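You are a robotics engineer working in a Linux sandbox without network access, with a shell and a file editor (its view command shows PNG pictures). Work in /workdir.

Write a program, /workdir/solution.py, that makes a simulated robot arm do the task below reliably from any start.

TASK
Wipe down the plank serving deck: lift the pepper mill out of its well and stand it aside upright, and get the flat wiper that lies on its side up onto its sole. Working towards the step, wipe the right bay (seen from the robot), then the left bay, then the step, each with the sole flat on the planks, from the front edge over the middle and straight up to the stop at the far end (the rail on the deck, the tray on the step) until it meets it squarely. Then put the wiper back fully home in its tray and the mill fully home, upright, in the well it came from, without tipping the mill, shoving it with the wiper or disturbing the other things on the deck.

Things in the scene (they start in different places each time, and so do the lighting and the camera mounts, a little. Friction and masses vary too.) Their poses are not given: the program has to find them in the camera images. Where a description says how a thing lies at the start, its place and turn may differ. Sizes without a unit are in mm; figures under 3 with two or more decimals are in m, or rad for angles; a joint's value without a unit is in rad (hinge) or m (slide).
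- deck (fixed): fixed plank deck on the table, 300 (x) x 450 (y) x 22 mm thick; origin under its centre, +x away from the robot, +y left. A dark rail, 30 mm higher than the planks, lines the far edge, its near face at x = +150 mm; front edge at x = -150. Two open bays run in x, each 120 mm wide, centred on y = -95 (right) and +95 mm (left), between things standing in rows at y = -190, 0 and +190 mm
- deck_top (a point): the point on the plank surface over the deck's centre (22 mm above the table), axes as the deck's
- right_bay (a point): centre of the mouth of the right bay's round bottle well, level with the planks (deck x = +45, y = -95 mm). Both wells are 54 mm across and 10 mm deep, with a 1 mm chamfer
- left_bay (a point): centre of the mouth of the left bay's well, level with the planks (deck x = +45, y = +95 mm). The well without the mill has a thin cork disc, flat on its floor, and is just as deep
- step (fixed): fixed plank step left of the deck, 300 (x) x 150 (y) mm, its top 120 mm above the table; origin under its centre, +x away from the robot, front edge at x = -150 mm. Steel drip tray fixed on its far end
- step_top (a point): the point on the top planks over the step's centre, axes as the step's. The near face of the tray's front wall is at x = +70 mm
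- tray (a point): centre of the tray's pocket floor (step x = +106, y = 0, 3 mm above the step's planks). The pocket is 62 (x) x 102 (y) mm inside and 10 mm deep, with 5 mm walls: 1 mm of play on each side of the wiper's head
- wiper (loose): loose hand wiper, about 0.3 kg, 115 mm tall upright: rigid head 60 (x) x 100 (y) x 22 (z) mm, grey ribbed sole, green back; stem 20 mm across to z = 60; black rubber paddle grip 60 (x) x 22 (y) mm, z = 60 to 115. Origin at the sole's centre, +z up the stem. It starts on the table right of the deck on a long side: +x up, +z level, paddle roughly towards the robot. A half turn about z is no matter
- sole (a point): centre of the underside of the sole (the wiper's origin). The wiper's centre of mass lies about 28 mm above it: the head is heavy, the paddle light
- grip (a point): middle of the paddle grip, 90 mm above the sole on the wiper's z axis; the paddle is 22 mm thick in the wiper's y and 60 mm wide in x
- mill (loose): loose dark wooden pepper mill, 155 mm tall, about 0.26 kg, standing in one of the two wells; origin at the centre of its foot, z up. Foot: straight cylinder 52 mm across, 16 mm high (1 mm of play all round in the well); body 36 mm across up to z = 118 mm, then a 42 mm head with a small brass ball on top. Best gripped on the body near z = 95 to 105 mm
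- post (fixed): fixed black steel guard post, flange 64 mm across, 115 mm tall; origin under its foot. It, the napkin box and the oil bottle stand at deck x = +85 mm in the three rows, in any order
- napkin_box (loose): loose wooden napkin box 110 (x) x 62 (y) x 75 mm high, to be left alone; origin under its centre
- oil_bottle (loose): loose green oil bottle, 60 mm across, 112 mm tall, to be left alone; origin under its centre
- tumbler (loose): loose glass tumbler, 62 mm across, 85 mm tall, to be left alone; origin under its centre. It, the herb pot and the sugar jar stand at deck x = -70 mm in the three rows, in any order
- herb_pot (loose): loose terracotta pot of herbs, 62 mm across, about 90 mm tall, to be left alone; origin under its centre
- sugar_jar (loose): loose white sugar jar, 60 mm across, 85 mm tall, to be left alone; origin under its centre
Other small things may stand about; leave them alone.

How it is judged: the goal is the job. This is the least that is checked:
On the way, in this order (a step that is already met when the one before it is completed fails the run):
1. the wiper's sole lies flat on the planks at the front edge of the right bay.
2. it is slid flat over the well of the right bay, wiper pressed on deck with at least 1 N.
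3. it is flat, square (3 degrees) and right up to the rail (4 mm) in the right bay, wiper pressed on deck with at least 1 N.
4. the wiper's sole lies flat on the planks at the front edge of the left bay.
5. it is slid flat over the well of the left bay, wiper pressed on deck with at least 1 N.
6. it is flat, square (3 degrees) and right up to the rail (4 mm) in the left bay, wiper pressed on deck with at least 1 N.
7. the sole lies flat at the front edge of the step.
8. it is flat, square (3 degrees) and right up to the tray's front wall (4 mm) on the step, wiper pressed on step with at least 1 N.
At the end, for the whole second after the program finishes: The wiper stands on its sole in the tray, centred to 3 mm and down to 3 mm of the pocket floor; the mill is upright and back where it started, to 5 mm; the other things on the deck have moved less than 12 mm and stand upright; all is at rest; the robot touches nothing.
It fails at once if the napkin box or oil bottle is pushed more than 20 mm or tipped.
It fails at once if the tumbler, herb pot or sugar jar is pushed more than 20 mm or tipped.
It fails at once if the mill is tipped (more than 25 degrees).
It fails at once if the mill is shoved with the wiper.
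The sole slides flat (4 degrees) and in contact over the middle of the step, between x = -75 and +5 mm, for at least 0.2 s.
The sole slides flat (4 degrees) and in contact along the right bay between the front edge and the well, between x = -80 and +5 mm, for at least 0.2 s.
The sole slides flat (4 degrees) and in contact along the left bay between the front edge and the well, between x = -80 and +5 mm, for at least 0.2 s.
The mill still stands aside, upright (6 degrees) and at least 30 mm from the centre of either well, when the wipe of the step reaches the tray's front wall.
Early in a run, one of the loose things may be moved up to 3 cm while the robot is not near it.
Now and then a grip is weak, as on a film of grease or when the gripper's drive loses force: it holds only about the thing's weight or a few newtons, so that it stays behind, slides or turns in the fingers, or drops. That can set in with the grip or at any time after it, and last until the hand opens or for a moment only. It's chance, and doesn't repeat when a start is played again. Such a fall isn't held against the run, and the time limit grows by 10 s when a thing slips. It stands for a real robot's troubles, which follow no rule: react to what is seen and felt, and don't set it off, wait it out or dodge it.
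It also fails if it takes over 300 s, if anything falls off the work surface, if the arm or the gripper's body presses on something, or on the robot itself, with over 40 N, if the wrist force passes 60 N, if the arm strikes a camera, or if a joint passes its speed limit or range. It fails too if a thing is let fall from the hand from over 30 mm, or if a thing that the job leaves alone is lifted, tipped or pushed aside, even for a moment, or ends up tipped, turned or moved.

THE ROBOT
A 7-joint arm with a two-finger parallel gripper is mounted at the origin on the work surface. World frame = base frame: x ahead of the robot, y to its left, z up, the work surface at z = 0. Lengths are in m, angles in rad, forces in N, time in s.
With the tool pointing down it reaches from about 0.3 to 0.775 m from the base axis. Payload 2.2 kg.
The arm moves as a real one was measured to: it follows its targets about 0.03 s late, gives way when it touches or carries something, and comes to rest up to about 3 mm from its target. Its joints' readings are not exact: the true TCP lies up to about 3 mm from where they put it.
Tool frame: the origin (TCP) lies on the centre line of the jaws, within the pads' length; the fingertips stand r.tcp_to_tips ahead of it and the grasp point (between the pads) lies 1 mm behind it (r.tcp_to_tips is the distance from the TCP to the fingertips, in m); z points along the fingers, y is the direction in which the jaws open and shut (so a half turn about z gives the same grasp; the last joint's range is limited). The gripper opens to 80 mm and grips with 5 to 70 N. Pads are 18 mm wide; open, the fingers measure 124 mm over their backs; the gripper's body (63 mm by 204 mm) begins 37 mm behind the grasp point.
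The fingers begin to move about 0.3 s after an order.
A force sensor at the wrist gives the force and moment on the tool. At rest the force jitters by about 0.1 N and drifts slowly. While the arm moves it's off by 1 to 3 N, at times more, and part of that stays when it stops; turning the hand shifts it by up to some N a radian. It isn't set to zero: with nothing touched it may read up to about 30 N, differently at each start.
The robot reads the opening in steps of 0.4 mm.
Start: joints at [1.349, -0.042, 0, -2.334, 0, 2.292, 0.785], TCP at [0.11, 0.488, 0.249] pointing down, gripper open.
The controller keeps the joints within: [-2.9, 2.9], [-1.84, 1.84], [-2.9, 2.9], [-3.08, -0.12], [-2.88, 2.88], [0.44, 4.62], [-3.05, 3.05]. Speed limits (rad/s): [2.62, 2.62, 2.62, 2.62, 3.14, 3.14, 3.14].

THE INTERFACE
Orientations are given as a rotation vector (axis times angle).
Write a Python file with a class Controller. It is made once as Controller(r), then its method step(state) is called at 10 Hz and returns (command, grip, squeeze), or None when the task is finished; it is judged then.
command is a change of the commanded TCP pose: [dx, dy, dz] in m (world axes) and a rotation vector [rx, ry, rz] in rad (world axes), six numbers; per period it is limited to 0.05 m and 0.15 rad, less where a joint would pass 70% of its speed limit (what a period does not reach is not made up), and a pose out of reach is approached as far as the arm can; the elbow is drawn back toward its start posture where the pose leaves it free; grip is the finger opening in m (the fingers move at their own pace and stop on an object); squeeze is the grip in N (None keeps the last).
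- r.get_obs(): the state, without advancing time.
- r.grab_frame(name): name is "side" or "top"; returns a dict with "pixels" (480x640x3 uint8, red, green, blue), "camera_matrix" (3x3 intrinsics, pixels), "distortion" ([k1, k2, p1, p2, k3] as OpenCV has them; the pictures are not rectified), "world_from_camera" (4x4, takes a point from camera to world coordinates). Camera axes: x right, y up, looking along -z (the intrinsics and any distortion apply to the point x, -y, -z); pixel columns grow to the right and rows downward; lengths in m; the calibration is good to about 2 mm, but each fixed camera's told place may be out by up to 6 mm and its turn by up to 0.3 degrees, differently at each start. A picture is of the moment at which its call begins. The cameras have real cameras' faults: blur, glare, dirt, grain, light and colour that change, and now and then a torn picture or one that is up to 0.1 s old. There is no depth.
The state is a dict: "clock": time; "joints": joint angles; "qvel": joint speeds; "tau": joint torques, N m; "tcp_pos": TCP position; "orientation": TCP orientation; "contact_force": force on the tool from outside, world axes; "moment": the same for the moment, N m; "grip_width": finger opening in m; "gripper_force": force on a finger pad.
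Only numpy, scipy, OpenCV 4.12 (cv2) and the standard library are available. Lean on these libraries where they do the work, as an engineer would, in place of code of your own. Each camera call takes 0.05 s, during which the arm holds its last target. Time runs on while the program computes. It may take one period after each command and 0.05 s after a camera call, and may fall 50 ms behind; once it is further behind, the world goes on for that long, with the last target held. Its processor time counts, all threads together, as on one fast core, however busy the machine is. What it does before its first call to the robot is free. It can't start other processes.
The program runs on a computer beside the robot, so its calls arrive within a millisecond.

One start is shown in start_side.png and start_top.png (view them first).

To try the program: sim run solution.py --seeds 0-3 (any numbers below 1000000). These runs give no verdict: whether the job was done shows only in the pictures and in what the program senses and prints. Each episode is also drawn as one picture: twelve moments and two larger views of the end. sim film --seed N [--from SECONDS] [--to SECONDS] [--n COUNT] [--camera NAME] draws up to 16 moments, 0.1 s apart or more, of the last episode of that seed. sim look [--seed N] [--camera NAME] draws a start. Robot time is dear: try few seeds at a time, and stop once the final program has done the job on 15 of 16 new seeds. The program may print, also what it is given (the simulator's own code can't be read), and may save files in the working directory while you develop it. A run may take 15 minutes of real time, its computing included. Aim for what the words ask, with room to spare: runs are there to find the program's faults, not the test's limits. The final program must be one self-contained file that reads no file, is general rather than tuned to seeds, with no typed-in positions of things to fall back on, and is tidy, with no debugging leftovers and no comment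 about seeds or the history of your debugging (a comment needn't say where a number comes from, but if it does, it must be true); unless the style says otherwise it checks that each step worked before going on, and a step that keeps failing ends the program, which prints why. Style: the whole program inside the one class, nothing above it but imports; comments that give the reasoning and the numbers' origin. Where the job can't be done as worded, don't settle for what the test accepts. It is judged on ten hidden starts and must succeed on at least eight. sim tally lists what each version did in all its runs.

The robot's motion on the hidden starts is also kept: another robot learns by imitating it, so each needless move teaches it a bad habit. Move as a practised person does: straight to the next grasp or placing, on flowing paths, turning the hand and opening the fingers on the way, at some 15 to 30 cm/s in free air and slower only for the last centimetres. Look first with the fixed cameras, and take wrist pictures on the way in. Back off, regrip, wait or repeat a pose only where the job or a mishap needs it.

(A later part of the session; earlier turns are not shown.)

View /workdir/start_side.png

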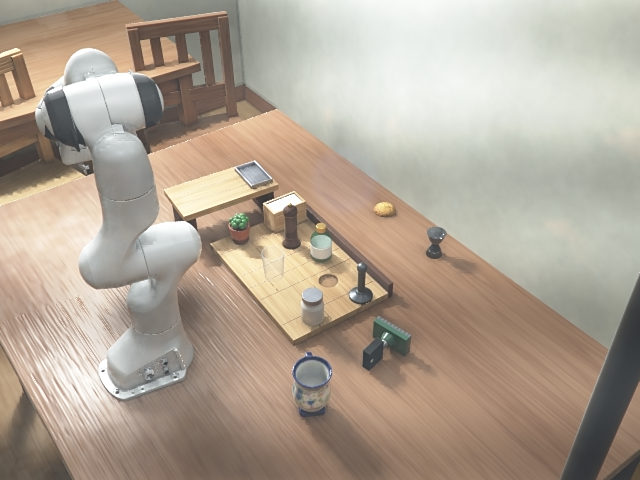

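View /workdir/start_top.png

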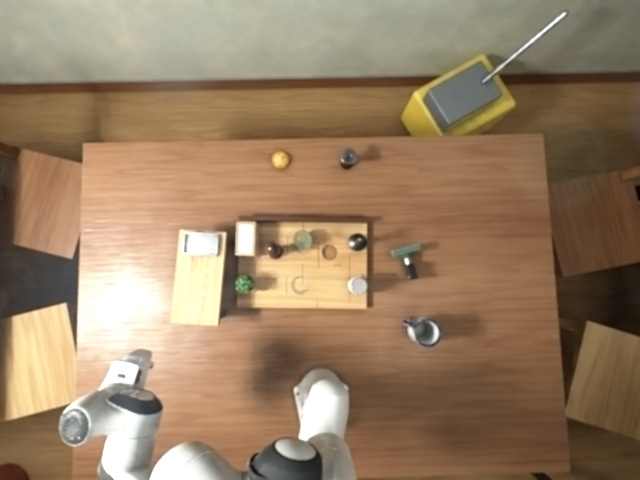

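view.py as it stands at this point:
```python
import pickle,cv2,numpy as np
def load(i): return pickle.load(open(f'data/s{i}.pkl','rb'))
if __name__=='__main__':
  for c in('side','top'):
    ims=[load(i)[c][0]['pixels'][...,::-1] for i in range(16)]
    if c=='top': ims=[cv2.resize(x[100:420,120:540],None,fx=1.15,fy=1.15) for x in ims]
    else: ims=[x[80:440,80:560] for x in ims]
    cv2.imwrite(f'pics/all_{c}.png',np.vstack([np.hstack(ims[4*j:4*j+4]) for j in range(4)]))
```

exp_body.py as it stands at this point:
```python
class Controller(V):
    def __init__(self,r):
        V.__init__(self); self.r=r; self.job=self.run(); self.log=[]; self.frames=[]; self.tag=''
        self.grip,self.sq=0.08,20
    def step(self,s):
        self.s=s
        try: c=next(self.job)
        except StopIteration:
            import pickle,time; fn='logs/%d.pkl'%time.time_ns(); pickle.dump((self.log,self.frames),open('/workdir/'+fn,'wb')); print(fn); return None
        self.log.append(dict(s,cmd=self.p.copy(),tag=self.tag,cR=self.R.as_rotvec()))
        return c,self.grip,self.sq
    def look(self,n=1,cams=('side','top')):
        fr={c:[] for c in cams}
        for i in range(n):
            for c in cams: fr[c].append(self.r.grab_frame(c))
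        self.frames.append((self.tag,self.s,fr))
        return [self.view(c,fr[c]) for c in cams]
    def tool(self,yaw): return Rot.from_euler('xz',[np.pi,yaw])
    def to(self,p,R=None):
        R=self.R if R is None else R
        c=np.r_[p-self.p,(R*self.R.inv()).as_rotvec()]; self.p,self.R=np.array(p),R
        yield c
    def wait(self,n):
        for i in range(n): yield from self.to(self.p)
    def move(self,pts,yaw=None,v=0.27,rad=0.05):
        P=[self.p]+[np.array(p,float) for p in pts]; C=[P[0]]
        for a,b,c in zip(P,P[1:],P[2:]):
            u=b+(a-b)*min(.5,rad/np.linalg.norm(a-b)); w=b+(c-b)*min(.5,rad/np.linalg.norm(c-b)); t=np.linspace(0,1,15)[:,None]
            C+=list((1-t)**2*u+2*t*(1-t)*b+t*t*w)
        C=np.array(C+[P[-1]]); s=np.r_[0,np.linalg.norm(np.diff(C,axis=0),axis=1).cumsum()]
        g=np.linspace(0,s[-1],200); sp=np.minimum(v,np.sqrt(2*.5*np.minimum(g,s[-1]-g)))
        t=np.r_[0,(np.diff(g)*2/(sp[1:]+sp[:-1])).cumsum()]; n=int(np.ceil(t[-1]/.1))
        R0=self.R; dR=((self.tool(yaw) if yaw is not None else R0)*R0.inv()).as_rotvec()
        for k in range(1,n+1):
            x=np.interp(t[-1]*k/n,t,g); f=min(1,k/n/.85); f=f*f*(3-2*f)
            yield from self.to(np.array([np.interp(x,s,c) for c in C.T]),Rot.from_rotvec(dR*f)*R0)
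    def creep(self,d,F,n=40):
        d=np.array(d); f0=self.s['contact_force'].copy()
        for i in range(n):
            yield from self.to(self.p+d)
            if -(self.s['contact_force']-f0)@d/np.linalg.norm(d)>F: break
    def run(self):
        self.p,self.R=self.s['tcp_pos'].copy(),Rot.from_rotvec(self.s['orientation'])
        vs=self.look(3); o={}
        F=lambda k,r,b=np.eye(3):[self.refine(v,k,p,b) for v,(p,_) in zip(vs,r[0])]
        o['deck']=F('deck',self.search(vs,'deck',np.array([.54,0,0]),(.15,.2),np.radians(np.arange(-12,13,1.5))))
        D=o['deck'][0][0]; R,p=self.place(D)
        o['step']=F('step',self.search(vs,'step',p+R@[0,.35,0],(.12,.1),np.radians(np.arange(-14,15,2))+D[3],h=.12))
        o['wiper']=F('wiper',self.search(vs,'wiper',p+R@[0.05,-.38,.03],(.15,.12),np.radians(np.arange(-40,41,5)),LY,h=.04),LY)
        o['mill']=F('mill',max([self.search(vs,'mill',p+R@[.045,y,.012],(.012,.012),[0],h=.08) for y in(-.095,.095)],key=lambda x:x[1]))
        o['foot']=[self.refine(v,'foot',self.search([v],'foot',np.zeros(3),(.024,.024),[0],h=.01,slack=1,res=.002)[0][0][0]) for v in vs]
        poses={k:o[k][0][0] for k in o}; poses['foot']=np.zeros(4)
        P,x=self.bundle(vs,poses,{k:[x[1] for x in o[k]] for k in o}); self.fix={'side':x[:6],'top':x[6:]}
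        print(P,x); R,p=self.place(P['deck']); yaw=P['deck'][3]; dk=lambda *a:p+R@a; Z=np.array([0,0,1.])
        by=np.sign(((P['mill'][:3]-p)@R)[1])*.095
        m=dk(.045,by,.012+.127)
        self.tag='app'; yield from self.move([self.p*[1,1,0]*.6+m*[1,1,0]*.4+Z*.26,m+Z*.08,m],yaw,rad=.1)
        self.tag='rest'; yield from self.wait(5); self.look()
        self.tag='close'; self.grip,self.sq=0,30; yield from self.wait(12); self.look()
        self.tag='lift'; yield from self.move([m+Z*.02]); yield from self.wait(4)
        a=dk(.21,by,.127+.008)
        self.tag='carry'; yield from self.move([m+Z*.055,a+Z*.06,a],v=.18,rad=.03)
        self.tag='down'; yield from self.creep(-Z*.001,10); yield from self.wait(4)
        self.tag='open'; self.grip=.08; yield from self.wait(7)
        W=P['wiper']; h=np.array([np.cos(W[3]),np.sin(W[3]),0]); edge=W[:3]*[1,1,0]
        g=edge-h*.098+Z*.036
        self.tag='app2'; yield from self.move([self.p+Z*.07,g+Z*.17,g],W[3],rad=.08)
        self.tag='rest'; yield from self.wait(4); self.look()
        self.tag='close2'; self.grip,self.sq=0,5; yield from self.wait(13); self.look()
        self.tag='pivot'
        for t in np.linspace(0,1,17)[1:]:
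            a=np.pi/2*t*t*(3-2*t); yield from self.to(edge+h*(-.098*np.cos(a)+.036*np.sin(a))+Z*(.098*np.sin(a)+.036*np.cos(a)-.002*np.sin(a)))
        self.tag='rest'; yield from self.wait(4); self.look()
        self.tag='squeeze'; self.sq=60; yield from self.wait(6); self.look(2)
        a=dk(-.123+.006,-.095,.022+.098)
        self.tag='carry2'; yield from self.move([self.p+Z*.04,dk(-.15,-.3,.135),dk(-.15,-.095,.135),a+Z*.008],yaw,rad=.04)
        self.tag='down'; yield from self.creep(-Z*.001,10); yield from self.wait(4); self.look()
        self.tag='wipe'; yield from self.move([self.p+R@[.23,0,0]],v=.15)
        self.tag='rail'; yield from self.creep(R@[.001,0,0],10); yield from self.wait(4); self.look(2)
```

```bash
cd /workdir; cat > solution.py <<'E'
from types import SimpleNamespace

import cv2
import numpy as np
from scipy.optimize import least_squares
from scipy.spatial.transform import Rotation


class Controller:
    """Wipes the serving deck, with the hand pointing straight down throughout.

    Seeing: wire-frame models of the things are fitted to the edges in both cameras' pictures.
    Moving: the job is one generator that yields a command per period, so it reads in order.
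    Heights and stops are found by touch, since the cameras and the arm are each some mm out.

    A pose is [x, y, z, yaw] in the world. Lengths are in m, except in the wire frames (mm).
    """

    class Mishap(Exception):
        """A step went wrong in a way that another try may mend."""

    class Stuck(Exception):
        """The job cannot go on."""

    PERIOD = 0.1
    UP = np.array([0.0, 0.0, 1.0])
    TRIES = 4

    # Heights above the table and places on the deck, from the task's description.
    DECK_TOP, WELL_FLOOR, STEP_TOP, TRAY_FLOOR = 0.022, 0.012, 0.120, 0.123
    SOCKET_DEPTH = 0.010        # of the wells and of the tray's pocket alike
    BAY_Y, WELL_X, TRAY_X = 0.095, 0.045, 0.106
    START_X = -0.122            # the 60 mm sole then overlaps the front edge by 2 mm
    OVER_ALL = 0.155            # the tallest thing passed over is the post, 22 + 115 mm

    # The gripper's body begins 38 mm above the TCP, so from above the 155 mm mill can be held no
    # lower than 117 mm; 127 leaves 10 mm. With the paddle held at 98 mm the body passes 21 mm
    # over the post, and the 18 mm pads are still wholly on the paddle.
    MILL_GRIP, WIPER_GRIP = 0.127, 0.098

    FREE_SPEED, MILL_SPEED, WIPE_SPEED, TOUCH_SPEED = 0.28, 0.22, 0.17, 0.022
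    ACCELERATION = 0.7
    HOVER = 0.007               # feeling for a surface starts this far off: twice the arm's error
    PRESS = 9.0                 # N; well over the 1 N asked for plus the sensor's 3 N of error
    STIFFNESS = 2800.0          # N/m; measured: 1800 at long reach, 3000 near the base

    def __init__(self, r):
        self.robot = r
        self.state = None
        self.routine = self.job()
        self.opening, self.squeeze = 0.08, 40.0
        self.target, self.yaw = None, None      # the commanded TCP pose
        self.held_width = None                  # finger opening on the thing held, if any
        self.in_hand = np.zeros(3)              # that thing's origin in the tool frame
        self.rest_force = self.rest_moment = None   # wrist readings with nothing touched
        self.camera_fix = {"side": np.zeros(6), "top": np.zeros(6)}     # turn and shift
        self.deck = self.stair = self.well = self.aside = self.mill = self.wiper = None
        self.wiper_lies = True
        self.lost = False                       # the thing worked on must be looked for again

    def step(self, state):
        self.state = state
        try:
            return next(self.routine), self.opening, self.squeeze
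        except StopIteration:
            print("Finished.")
        except self.Stuck as why:
            print(f"Stopped: {why}.")
        return None

    # ------------------------------------------------------------------ the job

    def job(self):
        self.target = np.array(self.state["tcp_pos"])
        x_axis = self.hand_turn()[:, 0]
        self.yaw = np.arctan2(x_axis[1], x_axis[0])
        self.tare()
        self.survey()
        yield from self.attempt("mill aside", self.stand_mill_aside)
        yield from self.attempt("right bay", self.wipe_bay, -self.BAY_Y)
        yield from self.attempt("left bay", self.wipe_bay, self.BAY_Y)
        yield from self.attempt("step and tray", self.wipe_step_and_stow)
        yield from self.attempt("mill home", self.return_mill)

    def attempt(self, name, action, *arguments):
        """Runs one step until it works. Opening the hand ends a weak grip, so a retry does so."""
        for _ in range(self.TRIES):
            try:
                yield from action(*arguments)
                print(f"{self.state['clock']:.1f} s, {name}: done")
                return
            except self.Mishap as mishap:
                print(f"{self.state['clock']:.1f} s, {name}: {mishap}")
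                if self.held_width is not None:
                    last_place = np.r_[self.held_point(), self.yaw]
                    if self.held_width > 0.03:
                        self.mill = last_place
                    else:
                        self.wiper = last_place
                self.lost = True
                yield from self.release(0.08)
        raise self.Stuck(f"'{name}' failed {self.TRIES} times")

    def stand_mill_aside(self):
        if self.lost:
            yield from self.find_mill()
            if self.mill[2] == 0.0 and np.linalg.norm(self.mill[:2] - self.aside[:2]) < 0.02:
                return
        yield from self.take_mill()
        yield from self.carry_mill(self.aside, self.aside + self.HOVER * self.UP)
        if not (yield from self.touch(self.aside, -self.UP)):
            raise self.Mishap("the mill slid in the fingers")
        self.mill = np.r_[self.held_point()[:2], 0.0, 0.0]
        if abs(self.held_point()[2]) > 0.005:
            raise self.Mishap("the mill met the table at the wrong height")
        yield from self.release(0.066)

    def wipe_bay(self, y):
        lane = np.r_[self.at(self.deck, 0, y, self.DECK_TOP), self.deck[3]]
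        yield from self.wipe(lane, stop_x=0.150)

    def wipe_step_and_stow(self):
        home = self.at(self.stair, self.TRAY_X, 0, self.TRAY_FLOOR)
        lane = np.r_[self.at(self.stair, 0, 0, self.STEP_TOP), self.stair[3]]
        yield from self.wipe(lane, stop_x=0.070)

        # The pocket leaves 1 mm each way. The wall just touched has fixed x; y comes from seeing
        # wiper and step with the same camera, whose own error then drops out.
        seen = self.see_held_wiper(frames=2)
        if seen is not None:
            self.anchor(seen, self.turn(lane[3])[:, 1])
        hop = self.STEP_TOP + 0.030
        route = [self.at(self.stair, 0.034, 0, hop), self.at(self.stair, self.TRAY_X, 0, hop)]
        route.append(home + (self.SOCKET_DEPTH + self.HOVER) * self.UP)
        yield from self.move(route, lane[3], blend=0.012, last_speed=self.TOUCH_SPEED)
        if not (yield from self.seat(home, half_size=(0.030, 0.050))):
            raise self.Mishap("the wiper did not go firmly down into the tray")
        yield from self.release(0.066, meanwhile=self.recheck_mill)

    def return_mill(self):
        if self.lost:
            yield from self.find_mill()
        if np.linalg.norm(self.mill[:3] - self.well) > 0.004:
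            yield from self.take_mill()
            hover = self.well + (self.SOCKET_DEPTH + self.HOVER) * self.UP
            yield from self.carry_mill(self.mill[:3], hover)
            if not (yield from self.seat(self.well, half_size=(0.026, 0.026))):
                raise self.Mishap("the mill did not go firmly down into its well")
            yield from self.release(0.066)
        clear = np.r_[self.target[:2], max(self.target[2], self.WELL_FLOOR + 0.185)]
        yield from self.move([clear])
        self.mill = np.r_[self.well, 0.0]
        seen, score = self.locate(self.look(["side"]), "mill", self.mill, 0.02)
        if score > 0.35 and np.linalg.norm(seen[:3] - self.well) > 0.005:
            raise self.Mishap("the mill is seen off its well")

    # ------------------------------------------------------------------ handling the mill

    def take_mill(self):
        grip = self.mill[:3] + self.MILL_GRIP * self.UP
        self.opening = 0.066
        # Either finger may lead, so the hand takes the nearer of the two ways round.
        yield from self.reach(grip, self.nearest_yaw(self.deck[3]), squeeze=40.0)
        yield from self.close(0.033, 0.045)
        self.anchor(self.mill[:3])

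    def carry_mill(self, outside, hover):
        """Between the well and a place off the deck, along the bay and over its end.

        The foot travels 18 mm above the rail. The lift is straight for its first 35 mm, so a
        mill that stays behind has left the fingers before they move sideways and could tip it.
        """
        height = self.DECK_TOP + 0.030 + 0.018
        start = self.held_point()
        route = [np.r_[start[:2], height], np.r_[hover[:2], height], hover]
        x, y, _ = self.within(self.deck, outside)
        bay_y = self.within(self.deck, self.well)[1]
        if abs(y - bay_y) > 0.025:      # too slanting for the bay: leave it before turning
            route.insert(1, self.at(self.deck, 0.165 if x > 0 else -0.135, bay_y, height))
        yield from self.move(route, speed=self.MILL_SPEED, blend=0.024,
                             last_speed=self.TOUCH_SPEED)

    def recheck_mill(self):
        """Where the hand left the mill is known better than it is seen, unless it has moved."""
        seen, score = self.locate(self.look(), "mill", self.mill, 0.045)
        if score > 0.3 and np.linalg.norm(seen[:2] - self.mill[:2]) > 0.004:
            print(f"The mill has moved by {np.linalg.norm(seen[:2] - self.mill[:2]):.3f} m.")
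            self.mill = seen

    def find_mill(self):
        _, self.mill = yield from self.find({"mill": 0.0}, self.mill, least_score=0.35)

    # ------------------------------------------------------------------ handling the wiper

    def take_wiper(self):
        if self.lost:
            kind, self.wiper = yield from self.find(
                {"wiper": np.pi / 2, "lying wiper": np.pi}, self.wiper, least_score=0.25)
            self.wiper_lies = kind == "lying wiper"
        if self.wiper_lies:
            yield from self.right_wiper()
        else:
            grip = self.wiper[:3] + self.WIPER_GRIP * self.UP
            yield from self.reach(grip, self.nearest_yaw(self.wiper[3]), squeeze=70.0)
        yield from self.close(0.019, 0.025)
        self.anchor(self.wiper[:3])
        seen = self.see_held_wiper()
        if seen is not None:
            self.anchor(seen)

    def right_wiper(self):
        """Tips the wiper up over the edge of its sole, the paddle turning between the pads.

        At the least squeeze the pads are a hinge: the heavy head's 0.2 N m turns it easily. The
        hand need not tilt, and it ends in the grasp that the wiping needs.
        """
        # Gripping 4 mm above the paddle's middle keeps its corner 7 mm under the gripper's body.
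        back, height = self.WIPER_GRIP, 0.034

        def grip_pose():
            return np.r_[self.at(self.wiper, -back, -self.room_needed(), height), self.wiper[3]]

        def look_again():
            seen, score = self.locate(self.look(["side"]), "lying wiper", self.wiper, 0.045, 0.35)
            before = grip_pose()
            if score > 0.22 and np.abs((seen - self.wiper) * [1, 1, 1, 0.1]).max() > 0.004:
                print(f"The wiper has moved by {np.linalg.norm((seen - self.wiper)[:2]):.3f} m.")
                self.wiper = seen
            self.opening = 0.080 if self.room_needed() else 0.056
            return grip_pose() - before

        self.opening = 0.066
        yield from self.reach(grip_pose()[:3], self.nearest_yaw(self.wiper[3]), squeeze=5.0,
                              on_the_way=look_again)
        yield from self.close(0.019, 0.025)

        edge = np.r_[self.at(self.wiper, 0, -self.room_needed(), 0), self.wiper[3]]
        self.wiper = np.r_[self.at(edge, 0.030, 0, 0), edge[3]]
        self.wiper_lies = False
        self.held_width = None
        periods = 14
        for k in range(1, periods + 1):
            angle = np.pi / 2 * self.ease(k / periods)
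            c, s = np.cos(angle), np.sin(angle)
            # The arc is 2 mm low in the middle, to keep the edge pressed on the table.
            yield self.command(self.at(edge, height * s - back * c, 0,
                                       back * s + height * c - 0.002 * np.sin(2 * angle)))
            if np.linalg.norm(self.force()) > 22.0:
                raise self.Mishap("the wiper jammed on its way up")
            # Friction can hold the sole a degree or two off flat. The fingers ease as the arc
            # ends (they are 3 periods late), so that it settles before the firm grip.
            if k == periods - 3:
                self.opening = 0.027
        for _ in range(8):
            if self.state["grip_width"] > 0.024:
                break
            yield self.command(self.target)
        self.opening, self.squeeze = 0.0, 70.0

    def room_needed(self):
        """How far to the right of the lying wiper the hand must keep, to miss the deck's things.

        Low down, the gripper's body (102 mm to each side) must stay 8 mm off the right row,
        which reaches deck y = -221 mm. The open jaws allow 23 mm, and draw the paddle over.
        """
        ends = [self.within(self.deck, self.at(self.wiper, x, 0, 0)) for x in (0, -0.1)]
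        x, y, z = np.transpose(ends)
        if z[0] > 0.1 or x.max() < -0.21 or x.min() > 0.22:
            return 0.0
        overlap = y.max() + 0.102 + 0.008 + 0.221
        facing = np.cos(self.wiper[3] - self.deck[3])
        if overlap > 0.03:
            raise self.Stuck("the wiper lies where the hand cannot get down to it")
        return float(np.clip(overlap, 0.0, 0.023) * np.sign(facing))

    def see_held_wiper(self, frames=1):
        """The sole's place by the side camera, or None if the view is blocked."""
        guess = np.r_[self.held_point(), self.yaw]
        seen, score = self.locate(self.look(["side"], frames), "wiper", guess, 0.02)
        return seen[:3] if score > 0.25 else None

    def route_to(self, lane):
        """Way points for the sole, from where it stands to just above the start of a lane."""
        here = self.held_point()
        x, y, z = self.within(self.deck, here)
        hover = self.at(lane, self.START_X, 0, self.HOVER)
        high = np.r_[hover[:2], self.OVER_ALL]
        if abs(z - self.DECK_TOP) > 0.008:
            return [np.r_[here[:2], self.OVER_ALL], high, hover], 0.08

        # From a bay the wiper goes back along it, low down, where a drop does no harm.
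        low = self.DECK_TOP + 0.016
        bay_y = np.copysign(self.BAY_Y, y)
        lane_y = self.within(self.deck, lane[:3])[1]
        route = [self.at(self.deck, max(x - 0.02, self.START_X), bay_y, low)]
        if lane[2] > 0.1:
            return route + [self.at(self.deck, -0.1, bay_y, self.OVER_ALL), high, hover], 0.06
        if lane_y * bay_y < 0:
            # At x = -146 mm the head passes 15 mm in front of the middle row.
            route += [self.at(self.deck, -0.146, bay_y, low),
                      self.at(self.deck, -0.146, 0.8 * lane_y, low)]
        return route + [np.r_[hover[:2], low], hover], 0.05

    def wipe(self, lane, stop_x):
        """One stroke along a lane (a pose on the planks), from the front edge to its stop."""
        if self.held_width is None:
            yield from self.take_wiper()
        ahead = self.turn(lane[3])[:, 0]
        route, blend = self.route_to(lane)
        yield from self.move(route, self.nearest_yaw(lane[3]), blend=blend,
                             last_speed=self.TOUCH_SPEED)

        start = self.at(lane, self.START_X, 0, 0)
        landed = (yield from self.touch(start, -self.UP)) and (yield from self.press(self.PRESS))
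        if not landed or abs(self.held_point()[2] - lane[2]) > 0.003:
            raise self.Mishap("the wiper has slid in the fingers")
        self.anchor(start, self.UP)
        seen = self.see_held_wiper()
        if seen is not None:
            # 4 mm at the sole, 98 mm below the pads, is a tilt of 2.3 degrees.
            if abs((seen - self.held_point()) @ ahead) > 0.004:
                raise self.Mishap("the wiper has turned in the fingers")
            self.anchor(seen)

        # The arm is a spring: holding its target a fixed depth under the TCP keeps up the
        # pressure. The planks are level, so a TCP that leaves its height means a failing grip.
        level = first_level = self.state["tcp_pos"][2]
        depth = level - self.target[2]

        def keep_pressed():
            nonlocal level
            z = self.state["tcp_pos"][2]
            if abs(z - level) > 0.0012 or abs(z - first_level) > 0.003 or self.grip_fades():
                raise self.Mishap("the grip gave way during the stroke")
            level += np.clip(z - level, -0.0003, 0.0003)
            return level - depth

        end = self.at(lane, stop_x - 0.030, 0, 0)
        yield from self.move([end - self.HOVER * ahead], speed=self.WIPE_SPEED,
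                             last_speed=self.TOUCH_SPEED, height=keep_pressed)
        met = yield from self.touch(end, ahead)
        yield self.command(self.target)
        keep_pressed()
        short = (end - self.held_point()) @ ahead
        if not met or abs(short) > 0.005:
            raise self.Mishap("the wiper did not meet the stop where it should")
        pressure = self.force()[2]
        print(f"Met the stop {-1000 * short:+.1f} mm from where it was seen, "
              f"pressing down with {pressure:.1f} N.")
        self.anchor(end, ahead)

    # ------------------------------------------------------------------ fingers and touch

    def reach(self, grip, yaw, squeeze, on_the_way=None):
        """Takes the empty hand to a grasp from above; the fingers start to shut as it arrives."""
        route = [grip]
        if np.linalg.norm((grip - self.target)[:2]) > 0.015:
            # 60 mm up frees the fingers from what they left, and at 0.19 they pass all else.
            route = [np.r_[self.target[:2], max(grip[2] + 0.09, 0.19)],
                     np.r_[grip[:2], max(grip[2] + 0.09, 0.19)], grip]
            route[0][2] = max(self.target[2] + 0.06, 0.19)
            if self.state["clock"] < 0.1:
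                del route[0]
        path = self.plan(route, yaw, self.FREE_SPEED, [0.04, 0.08][-len(route) + 1:])
        for k in range(len(path)):
            left = len(path) - k
            # The last look is from 0.2 m, before the hand comes between camera and thing.
            if on_the_way and np.linalg.norm(path[k, :2] - path[-1, :2]) < 0.15:
                share = self.ease(np.arange(1, left + 1) / (0.6 * left))
                path[k:] += np.outer(share, on_the_way())
                on_the_way = None
            if left <= 2:
                self.opening, self.squeeze = 0.0, squeeze
            yield self.command(path[k, :3], path[k, 3])
            if np.linalg.norm(self.force()) > 22.0:
                yield from self.move([self.state["tcp_pos"] + 0.03 * self.UP], guarded=False)
                raise self.Mishap("the hand met something on its way in")

    def close(self, narrowest, widest):
        """Waits for the shutting fingers and checks what they hold."""
        for _ in range(16):
            yield self.command(self.target)
            width = self.state["grip_width"]
            if width < narrowest or (width < widest and not self.grip_fades()):
                break
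        if not narrowest <= width <= widest or self.grip_fades():
            raise self.Mishap(f"no firm grasp (the fingers are {1000 * width:.0f} mm apart)")
        self.held_width = width
        self.tare()

    def release(self, opening, meanwhile=None):
        """Opens the fingers, and in the 0.3 s they take to start, takes the load off the arm."""
        width = self.state["grip_width"]
        self.opening, self.held_width, self.in_hand = opening, None, np.zeros(3)
        yield self.command(self.state["tcp_pos"])
        if meanwhile:
            meanwhile()
        for _ in range(15):
            if self.state["grip_width"] > min(width + 0.008, opening - 0.002):
                break
            yield self.command(self.target)
        self.tare()

    def touch(self, point, direction, depth=0.0):
        """Creeps the held thing towards a surface expected at point; True once it has stopped.

        The sensor alone is too unsure in motion, so a touch is force together with a stall.
        Until the last `depth` before the point, the thing is also steered onto the line.
        """
        stride = self.TOUCH_SPEED * self.PERIOD
        downward = direction[2] < 0
        if downward:
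            self.tare()
        before = self.force() @ direction
        for _ in range(int((2 * self.HOVER + depth) / stride) + 2):
            miss = point - self.held_point()
            gap = miss @ direction
            steer = 0.4 * (miss - gap * direction) * [1, 1, 0] if gap > depth else 0.0
            yield self.command(self.target + stride * direction + steer)
            self.check_held()
            resistance = before - self.force() @ direction
            stalled = gap - (point - self.held_point()) @ direction < 0.5 * stride
            if resistance > (3.0 if stalled else 10.0):
                return True
        return False

    def press(self, force):
        """Leans on the surface just touched; False if the fingers slide instead."""
        level = self.state["tcp_pos"][2]
        for _ in range(5):
            lack = force - self.force()[2]
            if abs(lack) < 0.2 * force:
                return level - self.state["tcp_pos"][2] < 0.0015
            yield self.command(self.target - lack / self.STIFFNESS * self.UP)
        return False

    def seat(self, home, half_size):
        """Lowers the held thing into its socket; True once it stands firmly on the floor.

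        If it lands on the rim, the wrist's moment tells on which side it is borne, and it is
        slid away from that side until it sinks in.
        """
        met = yield from self.touch(home, -self.UP, self.SOCKET_DEPTH)
        rim = self.held_point()[2]
        for _ in range(30):
            height = self.held_point()[2]
            if not met or height < home[2] + 0.003:
                return met
            if height < rim - 0.0015:
                met = yield from self.touch(home, -self.UP, self.SOCKET_DEPTH)
                rim = self.held_point()[2]
                continue
            force = self.force()
            # The moment is taken about the wrist, 0.21 m above the TCP.
            arm = self.held_point() - self.state["tcp_pos"] - 0.21 * self.UP
            moment = self.state["moment"] - self.rest_moment - np.cross(arm, force)
            side = np.cross(self.UP, moment) @ self.turn(self.yaw) / np.r_[half_size, 1.0]
            away = -self.turn(self.yaw) @ side / (np.linalg.norm(side) + 1e-9)
            lean = 0.5 * (6.0 - force[2]) / self.STIFFNESS
            yield self.command(self.target + 0.0007 * away - lean * self.UP)
            self.check_held()
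        return False

    def check_held(self):
        if self.held_width is not None and self.state["grip_width"] < self.held_width - 0.004:
            raise self.Mishap("it has slipped out of the fingers")

    def grip_fades(self):
        return self.state["gripper_force"] < 0.6 * self.squeeze

    def tare(self):
        self.rest_force = np.array(self.state["contact_force"])
        self.rest_moment = np.array(self.state["moment"])

    def force(self):
        return self.state["contact_force"] - self.rest_force

    def hand_turn(self):
        return Rotation.from_rotvec(self.state["orientation"]).as_matrix()

    def held_point(self):
        """The held thing's origin (the TCP if none) as the arm's joints now put it."""
        return self.state["tcp_pos"] + self.hand_turn() @ self.in_hand

    def anchor(self, point, axis=None):
        """Notes that the held thing is now at point, or is so at least along one axis.

        This takes up both its seat in the fingers and the local error between arm and cameras.
        """
        miss = point - self.held_point()
        if axis is not None:
            miss = (miss @ axis) * axis
        self.in_hand = self.in_hand + miss @ self.hand_turn()

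    # ------------------------------------------------------------------ motion

    def command(self, target, yaw=None):
        yaw = self.yaw if yaw is None else yaw
        change = np.r_[target - self.target, 0.0, 0.0, yaw - self.yaw]
        self.target, self.yaw = np.array(target), yaw
        return change

    def move(self, route, yaw=None, speed=FREE_SPEED, blend=0.05, last_speed=0.0, height=None,
             guarded=True):
        """Takes the held thing (or the TCP) along a route; height() may override the TCP's z."""
        for x, y, z, turn in self.plan(route, self.yaw if yaw is None else yaw, speed, blend,
                                       last_speed):
            yield self.command(np.array([x, y, height() if height else z]), turn)
            self.check_held()
            if guarded and np.linalg.norm(self.force()) > 28.0:
                raise self.Stuck("the hand or its load ran into something")

    def plan(self, route, yaw, speed, blend, last_speed=0.0):
        """The TCP's pose at each period along a route whose corners are rounded off."""
        offset = self.turn(yaw) @ (self.in_hand * [1, -1, -1])
        corners = [self.target]
        for point in route:
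            if np.linalg.norm(point - offset - corners[-1]) > 0.001:
                corners.append(point - offset)
        if len(corners) == 1:
            return np.array([np.r_[self.target, yaw]])
        legs = np.diff(corners, axis=0)
        lengths = np.linalg.norm(legs, axis=1)
        ways = legs / lengths[:, None]
        room = 0.5 * lengths
        room[[0, -1]] = 0.9 * lengths[[0, -1]]
        t = np.linspace(0, 1, 30)[:, None]
        curve = [corners[0]]
        for i, (corner, radius) in enumerate(zip(corners[1:-1], np.resize(blend, len(legs)))):
            curve.extend(corner - (1 - t) ** 2 * min(radius, room[i]) * ways[i]
                         + t ** 2 * min(radius, room[i + 1]) * ways[i + 1])
        curve = np.array(curve + [corners[-1]])

        # The speed is capped in the bends and at the ends, and changes at a bounded rate between.
        run = np.r_[0, np.linalg.norm(np.diff(curve, axis=0), axis=1).cumsum()]
        s = np.linspace(0, run[-1], 150)
        points = self.resample(s, run, curve)
        bend = np.linalg.norm(np.gradient(np.gradient(points, s, axis=0), s, axis=0), axis=1)
        cap = np.minimum(speed ** 2, 1.5 * self.ACCELERATION / (bend + 1e-6))
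        cap[[0, -1]] = 0.0, last_speed ** 2
        v = np.sqrt((cap + 2 * self.ACCELERATION * np.abs(s[:, None] - s)).min(axis=1))
        times = np.r_[0, (2 * np.diff(s) / (v[1:] + v[:-1])).cumsum()]
        periods = int(np.ceil(max(times[-1], 1.8 * abs(yaw - self.yaw)) / self.PERIOD))
        share = np.arange(periods + 1) / periods
        poses = np.c_[self.resample(share * times[-1], times, points),
                      self.yaw + (yaw - self.yaw) * self.ease(share / 0.75)]

        # The arm rings at about 3 Hz, which a mean over three periods does not excite.
        onward = np.r_[ways[-1] * last_speed * self.PERIOD, 0.0]
        poses = np.vstack([poses[:1], poses, poses[-1] + onward, poses[-1] + 2 * onward])
        poses = (poses[:-2] + poses[1:-1] + poses[2:]) / 3
        return poses[:-1] if last_speed else poses

    def nearest_yaw(self, yaw):
        """A half turn gives the same grasp; this is the one that keeps the last joint in range."""
        bearing = np.arctan2(self.deck[1], self.deck[0])
        if self.held_width is not None:
            bearing = self.yaw
        return bearing + (yaw - bearing + np.pi / 2) % np.pi - np.pi / 2

    @staticmethod
    def resample(where, known, rows):
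        return np.column_stack([np.interp(where, known, column) for column in rows.T])

    @staticmethod
    def ease(share):
        share = np.clip(share, 0, 1)
        return share * share * (3 - 2 * share)

    @staticmethod
    def turn(yaw):
        return Rotation.from_rotvec([0, 0, yaw]).as_matrix()

    def at(self, pose, x, y, z):
        return pose[:3] + self.turn(pose[3]) @ [x, y, z]

    def within(self, pose, point):
        return (point - pose[:3]) @ self.turn(pose[3])

    # ------------------------------------------------------------------ finding the things

    def survey(self):
        """Finds everything from the start pose, and with it the two cameras' own errors."""
        views = self.look(frames=3)     # the exposure flickers; a mean of three is steady
        found = {}

        def seek(kind, guess, reach, swing, least_score):
            poses, score = self.search(views, kind, guess, reach, swing, slack=5)
            if score < least_score:
                raise self.Stuck(f"the {kind} cannot be made out in the pictures")
            found[kind] = [self.refine([view], kind, pose) for view, pose in zip(views, poses)]
            return found[kind][0]

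        # The deck is sought all over the arm's reach, the rest on its stated sides of the deck.
        deck = seek("deck", np.array([0.54, 0, 0, 0]), 0.2, 0.22, 0.17)
        seek("step", np.r_[self.at(deck, 0, 0.36, 0), deck[3]], 0.13, 0.2, 0.17)
        seek("lying wiper", np.r_[self.at(deck, 0.05, -0.38, 0), deck[3]], 0.15, 0.7, 0.2)
        wells = [np.r_[self.at(deck, self.WELL_X, y, self.WELL_FLOOR), 0.0]
                 for y in (-self.BAY_Y, self.BAY_Y)]
        scores = [self.search(views, "mill", well, 0.012, 0, slack=5)[1] for well in wells]
        seek("mill", wells[np.argmax(scores)], 0.012, 0, 0.25)
        found["robot's foot"] = [self.locate([view], "robot's foot", np.zeros(4), 0.024)[0]
                                 for view in views]
        poses = self.adjust(views, found)

        self.deck, self.wiper = poses["deck"], poses["lying wiper"]
        # The wiper will be lined up with the tray by the side camera, so that one places the step.
        self.stair = self.refine(views[:1], "step", poses["step"])
        self.well = poses["mill"][:3]
        self.mill = np.r_[self.well, 0.0]
        self.aside = self.free_place(views[1])

    def adjust(self, views, found):
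        """Solves for the things' poses and both cameras' errors together.

        Alone, a camera misplaces things by up to 15 mm. Here both must agree on every thing and
        put the robot's foot at the origin. The unknowns are small, so one Jacobian serves.
        """
        edges = {kind: [self.edges(view, kind, pose, 0.7) for view, pose in zip(views, poses)]
                 for kind, poses in found.items()}
        # Standard deviations of the told turn and place: 0.4 of their stated limits.
        prior = np.tile(0.4 * np.repeat([np.radians(0.3), 0.006], 3), 2)

        def apply(x):
            self.camera_fix = {"side": x[:6], "top": x[6:12]}
            poses = {kind: found[kind][0] + np.insert(x[12 + 3 * i:15 + 3 * i], 2, 0.0)
                     for i, kind in enumerate(found)}
            return {**poses, "robot's foot": np.zeros(4)}

        def misses(x):
            poses = apply(x)
            return np.concatenate([self.misses(view, edges[kind][i], poses[kind])
                                   for kind in found for i, view in enumerate(views)])

        size = 12 + 3 * len(found)
        first = misses(np.zeros(size))
        slopes = np.transpose([(misses(1e-5 * e) - first) / 1e-5 for e in np.eye(size)])
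        # An edge's pieces err together, so each counts as if good to only 0.8 pixel.
        pull = np.diag(np.r_[0.8 / prior, np.ones(size - 12)])
        weights, x = np.ones(len(first)), np.zeros(size)
        for _ in range(8):
            x = -np.linalg.lstsq(np.vstack([slopes * weights[:, None], pull]),
                                 np.r_[first * weights, np.zeros(size)], rcond=None)[0]
            weights = (1 + ((first + slopes @ x) / 0.3) ** 2) ** -0.5
        return apply(x)

    def free_place(self, view):
        """The nearest bare bit of table beyond either end of the mill's bay, within reach.

        On the deck the mill would be in the way of the gripper's body. Bare table is where hue
        and brightness are like their surroundings' median; hue counts most, as shadows keep it.
        """
        cell = 0.005
        x, y = np.meshgrid(np.arange(-0.4, 0.4, cell), np.arange(-0.45, 0.45, cell), indexing="ij")
        world = np.dstack([x, y, np.full_like(x, 0.02)]) @ self.turn(self.deck[3]).T + self.deck[:3]
        colour = cv2.remap(cv2.GaussianBlur(view.picture, (0, 0), 1),
                           self.project(view, world).astype(np.float32), None, cv2.INTER_LINEAR)
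        look = colour @ np.array([[6, 0, 0], [-6, 6, 1], [0, -6, 0]])
        look = np.clip(40 * (look - np.median(look, axis=(0, 1))) + 128, 0, 255).astype(np.uint8)
        odd = np.linalg.norm(look - cv2.medianBlur(look, 41).astype(float), axis=2) / 40
        odd[(x > -0.17) & (x < 0.185)] = 0      # the deck itself
        odd = cv2.dilate(odd, cv2.getStructuringElement(cv2.MORPH_ELLIPSE, (19, 19)))

        # The foot (radius 26 mm) stands 20 mm behind the rail, or 35 mm clear of the wiper's way.
        radius = np.linalg.norm(world[..., :2], axis=2)
        allowed = (np.isclose(x, 0.21) | np.isclose(x, -0.24)) & (radius > 0.32) & (radius < 0.75)
        allowed &= (y > -0.25) & (y < np.where(x > 0, 0.2, 0.1))     # away from the step
        if not allowed.any():
            raise self.Stuck("there is no place within reach to stand the mill")
        well = self.within(self.deck, self.well)
        cost = np.abs(x - well[0]) + 0.5 * np.abs(y - well[1]) + 0.25 * np.minimum(odd, 1.5) ** 2
        return world[allowed][cost[allowed].argmin()] * [1, 1, 0]

    def find(self, kinds, near, least_score):
        """Looks for a thing after a mishap: close by at first, then widely with the arm away.

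        kinds maps each way it may rest to the yaw to be searched either side.
        """
        self.lost = False
        first = next(iter(kinds))
        guess = np.r_[near[:2], self.surface(near, first), near[3]]
        pose, score = self.locate(self.look(["side"], 2), first, guess, 0.04, min(kinds[first], 0.3))
        if score > least_score + 0.08 and self.surface(pose, first) == pose[2]:
            return first, pose

        bearing = np.arctan2(near[1], near[0]) + 0.7
        lookout = np.array([0.45 * np.cos(bearing), 0.45 * np.sin(bearing), 0.32])
        yield from self.move([np.r_[self.target[:2], 0.32], lookout], blend=0.03)
        views = self.look(frames=3)
        best = (least_score, None, None)
        for kind, swing in kinds.items():
            for z in (0.0, self.DECK_TOP, self.WELL_FLOOR if kind == "mill" else self.STEP_TOP):
                pose, score = self.locate(views, kind, np.r_[near[:2], z, near[3]], 0.2, swing)
                if score > best[0] and self.surface(pose, kind) == z:
                    best = (score, kind, pose)
        if best[1] is None:
            raise self.Stuck(f"the {first} is not to be seen in a pose it can be grasped in")
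        return best[1:]

    def surface(self, pose, kind):
        """The height of what a thing at that place stands on."""
        if kind == "mill" and np.linalg.norm(pose[:2] - self.well[:2]) < 0.008:
            return self.WELL_FLOOR
        if (np.abs(self.within(self.stair, pose[:3])[:2]) < [0.15, 0.075]).all():
            return self.STEP_TOP
        if (np.abs(self.within(self.deck, pose[:3])[:2]) < [0.15, 0.225]).all():
            return self.DECK_TOP
        return 0.0

    # ------------------------------------------------------------------ fitting wire frames

    def look(self, names=("side", "top"), frames=1):
        """A view per camera. Pictures are kept as logarithms, which evens out the lighting."""
        shots = [[self.robot.grab_frame(name) for name in names] for _ in range(frames)]
        views = []
        for name, series in zip(names, zip(*shots)):
            mean = np.mean([shot["pixels"] for shot in series], axis=0, dtype=np.float32)
            views.append(SimpleNamespace(
                name=name, picture=np.log(mean + 0.5 * mean.mean() + 1),
                matrix=series[0]["camera_matrix"], distortion=series[0]["distortion"],
                mount=series[0]["world_from_camera"] @ np.diag([1.0, -1.0, -1.0, 1.0]),
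                trust=1.0 if name == "side" else 0.5))      # the top camera is the more blurred
        return views

    def camera(self, view):
        """The corrected turn (OpenCV's axes) and place of a view's camera."""
        fix = self.camera_fix[view.name]
        return cv2.Rodrigues(fix[:3])[0] @ view.mount[:3, :3], view.mount[:3, 3] + fix[3:]

    def project(self, view, points):
        turn, eye = self.camera(view)
        pixels, _ = cv2.projectPoints(((points - eye) @ turn).reshape(-1, 3), np.zeros(3),
                                      np.zeros(3), view.matrix, view.distortion)
        return pixels.reshape(points.shape[:-1] + (2,))

    def locate(self, views, kind, guess, reach, swing=0.0):
        """A thing's pose within reach (m) and swing (rad) of a guess, and how well it matches."""
        poses, score = self.search(views, kind, guess, reach, swing)
        return self.refine(views, kind, poses[0], may_turn=swing > 0), score

    def search(self, views, kind, guess, reach, swing, slack=1):
        """Coarse search: the wire frame is slid over each picture, redrawn as seen from above.

        Edges are matched by direction (as doubled angles, so dark-on-light equals light-on-dark).
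        The views may disagree by `slack` cells; each gets its own pose. The score is about 0.3
        to 0.6 on the thing and under 0.2 elsewhere.
        """
        cell = 0.003
        frame = self.wire_frame(kind, self.UP)[:, :3]
        plane = guess[2] + frame[:, 2].mean()
        margin = int((np.linalg.norm(frame[:, :2], axis=1).max() + 1.5 * np.ptp(frame[:, 2]) / 2
                      + 0.01) / cell)
        span = int(reach / cell)
        size = 2 * (span + margin) + 1
        steps = int(swing * margin / 2.5)
        yaws = guess[3] + np.linspace(-swing, swing, 2 * steps + 1) * (steps > 0)
        maps = []
        for view in views:
            turn, eye = self.camera(view)
            corner = np.r_[guess[:2] - (span + margin) * cell, plane] - eye
            to_camera = turn.T @ np.c_[[cell, 0, 0], [0, cell, 0], corner]
            grid = cv2.initUndistortRectifyMap(view.matrix, view.distortion,
                                               np.linalg.inv(to_camera), np.eye(3), (size, size),
                                               cv2.CV_32FC1)
            flat = cv2.remap(view.picture, *grid, cv2.INTER_LINEAR, borderMode=cv2.BORDER_REPLICATE)
            flat = cv2.GaussianBlur(flat, (0, 0), 0.7)
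            gx, gy = cv2.Sobel(flat, -1, 1, 0), cv2.Sobel(flat, -1, 0, 1)
            energy = (gx * gx + gy * gy).sum(axis=2)
            field = np.dstack([(gy * gy - gx * gx).sum(axis=2), -2 * (gx * gy).sum(axis=2)])
            field /= (energy + 0.5 * cv2.blur(energy, (21, 21)) + 0.015)[..., None]
            field -= cv2.blur(field, (15, 15))      # takes out the wood's grain
            scores = []
            for yaw in yaws:
                pose = np.r_[guess[:3], yaw]
                rays = self.visible(view, kind, pose) @ self.turn(yaw).T + pose[:3] - eye
                ends = (eye + rays * (plane - eye[2]) / rays[..., 2:] - pose[:3])[..., :2] / cell
                template = np.zeros((2 * margin + 1, 2 * margin + 1, 2), np.float32)
                angles = 2 * np.arctan2(*(ends[:, 1] - ends[:, 0]).T[::-1])
                for (a, b), angle in zip(np.round(ends + margin).astype(int), angles):
                    cv2.line(template, a, b, (np.cos(angle), np.sin(angle)))
                scores.append(cv2.matchTemplate(field, template, cv2.TM_CCORR)
                              / np.count_nonzero(template.any(axis=2)))
            maps.append(scores)

        kernel = np.ones((slack, slack))
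        total = np.mean([[cv2.dilate(score, kernel) for score in scores] for scores in maps], axis=0)
        k, row, column = np.unravel_index(total.argmax(), total.shape)
        top, left = max(row - slack + 1, 0), max(column - slack + 1, 0)
        poses = []
        for scores in maps:
            best = cv2.minMaxLoc(scores[k][top:row + slack, left:column + slack])[3]
            shift = (np.add(best, [left, top]) - span) * cell
            poses.append(np.r_[guess[:2] + shift, guess[2], yaws[k]])
        return poses, total.max()

    def refine(self, views, kind, pose, may_turn=True):
        """Fine fit: moves the wire frame onto the nearest edges, with narrowing attention."""
        axes = np.eye(4)[[0, 1, 3] if may_turn and kind != "mill" else [0, 1]]
        for spread in (1.5, 1.0, 0.7):
            edges = [self.edges(view, kind, pose, spread) for view in views]
            tries = np.array([np.concatenate([self.misses(view, found, pose + nudge)
                                              for view, found in zip(views, edges)])
                              for nudge in (np.zeros(4), *(1e-4 * axes))])
            slopes = (tries[1:] - tries[0]).T / 1e-4
            fit = least_squares(lambda x: tries[0] + slopes @ x, np.zeros(len(axes)),
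                                lambda x: slopes.copy(), loss="cauchy", f_scale=0.2, x_scale=0.002)
            pose = pose + fit.x @ axes
        return pose

    def edges(self, view, kind, pose, spread):
        """For each piece of the wire frame, the picture's edge within about `spread` pixels."""
        pieces = self.visible(view, kind, pose)
        ends = self.project(view, pieces @ self.turn(pose[3]).T + pose[:3])
        along, middle = ends[:, 1] - ends[:, 0], ends.mean(axis=1)
        normal = along[:, ::-1] * [1, -1] / np.linalg.norm(along, axis=1)[:, None]
        across = np.arange(-16, 17) * 0.25
        grid = (middle[:, None, None] + across[:, None] * normal[:, None, None]
                + np.linspace(-0.42, 0.42, 7)[:, None, None] * along[:, None, None])
        strips = cv2.remap(view.picture, grid.reshape(-1, len(across), 2).astype(np.float32), None,
                           cv2.INTER_CUBIC)
        profile = strips.reshape(len(pieces), 7, len(across), 3).mean(axis=1)
        slope = np.linalg.norm(profile[:, 4:] - profile[:, :-4], axis=2)
        before, here, after, across = slope[:, :-2], slope[:, 1:-1], slope[:, 2:], across[3:-3]
        merit = (here >= before) * (here > after) * np.sqrt(here) / np.exp((across / spread) ** 2 / 2)
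        peak = np.arange(len(pieces)), merit.argmax(axis=1)
        a, b, c = before[peak], here[peak], after[peak]
        offset = across[peak[1]] + np.clip(0.125 * (a - c) / np.minimum(a - 2 * b + c, -1e-9), -1, 1)
        return SimpleNamespace(points=pieces.mean(axis=1), normal=normal,
                               place=(middle * normal).sum(axis=1) + offset,
                               weight=view.trust * (merit[peak] > 0) * b / (b + 0.1))

    def misses(self, view, edges, pose):
        """Weighted distances, in pixels, from the wire frame at pose to the edges found."""
        pixels = self.project(view, edges.points @ self.turn(pose[3]).T + pose[:3])
        return edges.weight * ((pixels * edges.normal).sum(axis=1) - edges.place)

    def visible(self, view, kind, pose):
        """The pieces' ends, of those that border a face turned to the camera and are not end-on."""
        eye = self.within(pose, self.camera(view)[1])
        sight = eye / np.linalg.norm(eye)
        frame = self.wire_frame(kind, sight)
        rays = eye - frame[:, :3]
        facing = np.maximum((frame[:, 6:9] * rays).sum(axis=1), (frame[:, 9:] * rays).sum(axis=1))
        length = np.linalg.norm(np.cross(frame[:, 3:6] - frame[:, :3], sight), axis=1)
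        return frame[(facing > 0) & (length > 0.007), :6].reshape(-1, 2, 3)

    def wire_frame(self, kind, sight):
        """Short edge pieces as rows: two ends (m) and the normals of the two faces that meet.

        Sizes are the task's, but for the rail's width, the step's thickness, the height of the
        mill's head and the outline of the robot's foot, which were measured in the pictures.
        """
        box, ring, line = self.box, self.ring, self.line
        if kind == "deck":
            return np.vstack([
                box((-150, -225, 0), (150, 225, 22), lambda x, y, z: x < 149 or z > 21),
                box((150, -225, 0), (164, 225, 52), lambda x, y, z: z > 51 or abs(y) > 224),
                ring((45, 95, 22), 27.5, self.UP), ring((45, -95, 22), 27.5, self.UP)])
        if kind == "step":
            return np.vstack([box((-150, -75, 102), (150, 75, 120)),
                              box((70, -56, 120), (142, 56, 133), lambda x, y, z: z > 132)])
        if kind == "wiper":     # without the paddle's upper part, which the hand hides
            return np.vstack([box((-30, -50, 0), (30, 50, 22)),
                              box((-30, -11, 60), (30, 11, 90), lambda x, y, z: z < 89)])
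        if kind == "lying wiper":       # origin on the table under the sole, paddle towards -x
            return np.vstack([box((-22, -50, 0), (0, 50, 60)), box((-115, -11, 0), (-60, 11, 60))])
        if kind == "mill":      # a round thing's outline depends on where it is seen from
            across = np.cross(self.UP, sight + [1e-6, 0, 0])
            across /= np.linalg.norm(across)
            angles = np.linspace(-0.2, np.pi + 0.2, 7)[:, None]
            head = np.cos(angles) * across + np.sin(angles) * np.cross(sight, across)
            body = np.linspace(40, 110, 5)[:, None] * self.UP
            return np.vstack([line(131 * self.UP + 21 * head, sight), ring((0, 0, 10), 26),
                              line(body + 18 * across, sight), line(body - 18 * across, sight)])
        # The robot's foot plate, 10 mm high: its front from above, its back and near side aslant.
        half = np.array([(-156, 0), (-154, 24), (-148, 48), (-135, 70), (-108, 75), (-81, 80),
                         (-54, 85), (-27, 90), (0, 95), (14, 89), (24, 77), (32, 67), (48, 57),
                         (63, 41), (73, 20), (76, 0)])
        outline = np.vstack([half, half[-2::-1] * [1, -1]])
        pieces = line(np.c_[outline, np.full(len(outline), 10)], self.UP)
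        x, y = (pieces[:, :2] + pieces[:, 3:5]).T / 2
        return pieces[x > -0.06 if sight[2] > 0.9 else (x < -0.135) | (x < 0.02) & (y * sight[1] > 0)]

    @staticmethod
    def line(points, face, other_face=None):
        faces = [np.broadcast_to(f, (len(points) - 1, 3))
                 for f in (face, face if other_face is None else other_face)]
        return np.hstack([points[:-1] / 1000, points[1:] / 1000, *faces])

    def ring(self, centre, radius, face=None):
        angles = np.linspace(0, 2 * np.pi, 13)
        out = np.c_[np.cos(angles), np.sin(angles), np.zeros(13)]
        return self.line(centre + 1.02 * radius * out, out[1:] + out[:-1] if face is None else face)

    def box(self, low, high, keep=lambda x, y, z: True):
        """A box's edges in pieces of about 20 mm; keep() picks edges by their middles."""
        bounds, axes, rows = np.array([low, high], float), np.eye(3), []
        for k in range(3):
            i, j = (k + 1) % 3, (k + 2) % 3
            run = np.linspace(*bounds[:, k], max(1, round(np.ptp(bounds[:, k]) / 20)) + 1)
            for a, b in np.ndindex(2, 2):
                points = np.outer(run, axes[k]) + bounds[a, i] * axes[i] + bounds[b, j] * axes[j]
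                if keep(*points.mean(axis=0)):
                    rows.append(self.line(points, (2 * a - 1) * axes[i], (2 * b - 1) * axes[j]))
        return np.vstack(rows)
E
cat > devtail.py <<'E'

Base=Controller
class Controller(Base):
    def __init__(self,r):
        super().__init__(r); self.log=[]; self.frames=[]; self.raw=[]
        outer=self
        class P:
            def grab_frame(s,n):
                f=r.grab_frame(n); outer.raw.append((n,f)); return f
        self.robot=P()
    def tag(self):
        g=self.routine; n=[]
        while g is not None and hasattr(g,'gi_code'): n.append(g.gi_code.co_name); g=g.gi_yieldfrom
        return n[-1]
    def look(self,*a,**k):
        self.raw=[]; v=super().look(*a,**k); fr={}
        for n,f in self.raw: fr.setdefault(n,[]).append(f)
        self.frames.append(('',self.state,fr)); return v
    def locate(self,views,kind,guess,*a):
        p,s=super().locate(views,kind,guess,*a)
        if 'foot' not in kind: print('   . %.1f %s %d score %.2f d'%(self.state['clock'],kind,len(views),s),((p-guess)*[1e3,1e3,1e3,57.3]).round(1),'hand',(self.in_hand*1e3).round(1))
        self.frames[-1]=(kind,)+self.frames[-1][1:3]+((guess,p,dict(self.camera_fix)),)
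        return p,s
    def survey(self):
        super().survey(); print('   . deck',self.deck.round(3),'step',self.stair.round(3),'wiper',self.within(self.deck,self.wiper[:3]).round(3),round(self.wiper[3]-self.deck[3],2),'well',self.within(self.deck,self.well).round(4),'aside',self.within(self.deck,self.aside).round(3))
    def seat(self,home,half_size):
        t=self.state['clock']; ok=yield from super().seat(home,half_size)
        print('   . seat',ok,'%.1f s'%(self.state['clock']-t),((self.held_point()-home)@self.turn(self.yaw)*1e3).round(1),self.force().round(1)); return ok
    def tamper(self,out): return out
    def step(self,s):
        try: out=super().step(s)
        except Exception:
            import traceback; print(traceback.format_exc()); out=None
        if out is None:
            import pickle,time; fn='logs/%d.pkl'%time.time_ns(); pickle.dump((self.log,self.frames,dict(deck=self.deck,stair=self.stair,well=self.well)),open('/workdir/'+fn,'wb'))
            q=np.array([l['joints'] for l in self.log]); print(fn,'q4min %.2f'%q[:,3].min(), 'q4max %.2f'%q[:,3].max()); return None
        self.log.append(dict(s,cmd=self.target.copy(),tag=self.tag(),cR=Rotation.from_euler('xz',[np.pi,self.yaw]).as_rotvec(),held=self.held_point(),sq=self.squeeze,op=self.opening))
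        return self.tamper(out)
E
cat > off.py <<'E'
import numpy as np,time,sys
from view import load
from solution import Controller
np.set_printoptions(precision=3,suppress=True,linewidth=170)
class R:
    def __init__(s,d): s.d=d; s.k={'side':0,'top':0}
    def grab_frame(s,n): s.k[n]+=1; return s.d[n][(s.k[n]-1)%len(s.d[n])]
class C(Controller):
    def search(s,views,kind,*a,**k):
        o=super().search(views,kind,*a,**k); s.sc.append(round(float(o[1]),2)); return o
if __name__=='__main__':
  for i in range(16):
    c=C(R(load(i))); c.sc=[]; t=time.process_time(); c.survey()
    print(i,c.sc,c.deck,c.within(c.deck,c.well)[:2]*1e3,c.within(c.deck,c.aside)[:2],round(c.room_needed(),3),round(time.process_time()-t,2))
E
OMP_NUM_THREADS=1 python3 off.py
```

```text
0 [0.27, 0.37, 0.28, 0.22, 0.55, 0.55, 0.51, 0.58] [0.48  0.099 0.    0.09 ] [44.546 93.005] [0.21  0.095] 0.0 0.91
1 [0.31, 0.44, 0.37, 0.23, 0.54, 0.54, 0.61, 0.59] [ 0.507 -0.052  0.    -0.099] [44.041 94.974] [0.21  0.095] 0.0 0.85
2 [0.32, 0.45, 0.38, 0.54, 0.32, 0.54, 0.6, 0.43] [ 0.547 -0.044  0.    -0.084] [ 44.147 -95.435] [-0.24  -0.095] 0.0 0.85
3 [0.27, 0.43, 0.36, 0.55, 0.16, 0.55, 0.58, 0.52] [ 0.509  0.08   0.    -0.046] [ 44.926 -94.211] [ 0.21  -0.095] 0.0 0.84
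4 [0.33, 0.49, 0.39, 0.24, 0.52, 0.52, 0.58, 0.49] [ 0.499 -0.032  0.     0.017] [43.832 94.258] [0.21  0.095] 0.0 0.83
5 [0.32, 0.44, 0.36, 0.56, 0.21, 0.56, 0.56, 0.42] [ 0.533  0.024  0.    -0.081] [ 43.804 -95.37 ] [ 0.21  -0.095] 0.0 0.84
6 [0.29, 0.44, 0.43, 0.33, 0.5, 0.5, 0.6, 0.52] [ 0.437 -0.082  0.    -0.026] [43.375 94.893] [0.21  0.095] 0.0 0.84
7 [0.32, 0.46, 0.4, 0.58, 0.26, 0.58, 0.61, 0.55] [ 0.446  0.023  0.    -0.054] [ 44.97  -94.716] [ 0.21  -0.095] 0.0 0.84
8 [0.33, 0.45, 0.37, 0.25, 0.49, 0.49, 0.6, 0.54] [ 0.442 -0.015  0.     0.056] [44.768 95.416] [0.21  0.095] 0.0 0.83
9 [0.29, 0.38, 0.35, 0.24, 0.42, 0.42, 0.59, 0.51] [0.455 0.081 0.    0.055] [43.889 94.742] [0.21  0.105] 0.0 0.84
10 [0.34, 0.42, 0.35, 0.32, 0.5, 0.5, 0.57, 0.5] [ 0.473 -0.038  0.    -0.07 ] [46.597 92.18 ] [0.21 0.09] 0.0 0.85
11 [0.27, 0.5, 0.39, 0.53, 0.29, 0.53, 0.6, 0.53] [ 0.482  0.08   0.    -0.047] [ 43.765 -95.1  ] [ 0.21 -0.1 ] 0.0 0.84
12 [0.28, 0.21, 0.31, 0.27, 0.37, 0.37, 0.58, 0.51] [ 0.515  0.087  0.    -0.092] [44.718 93.716] [0.21 0.09] 0.0 0.84
13 [0.26, 0.47, 0.37, 0.31, 0.47, 0.47, 0.59, 0.58] [ 0.461  0.125  0.    -0.062] [43.622 95.166] [0.21  0.095] 0.0 0.84
14 [0.27, 0.44, 0.33, 0.28, 0.5, 0.5, 0.56, 0.52] [ 0.444 -0.082  0.     0.074] [44.032 93.78 ] [0.21  0.095] 0.0 0.84
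15 [0.31, 0.49, 0.34, 0.58, 0.28, 0.58, 0.57, 0.54] [ 0.509  0.094  0.    -0.092] [ 44.18 -95.87] [ 0.21 -0.1 ] 0.0 0.86
```

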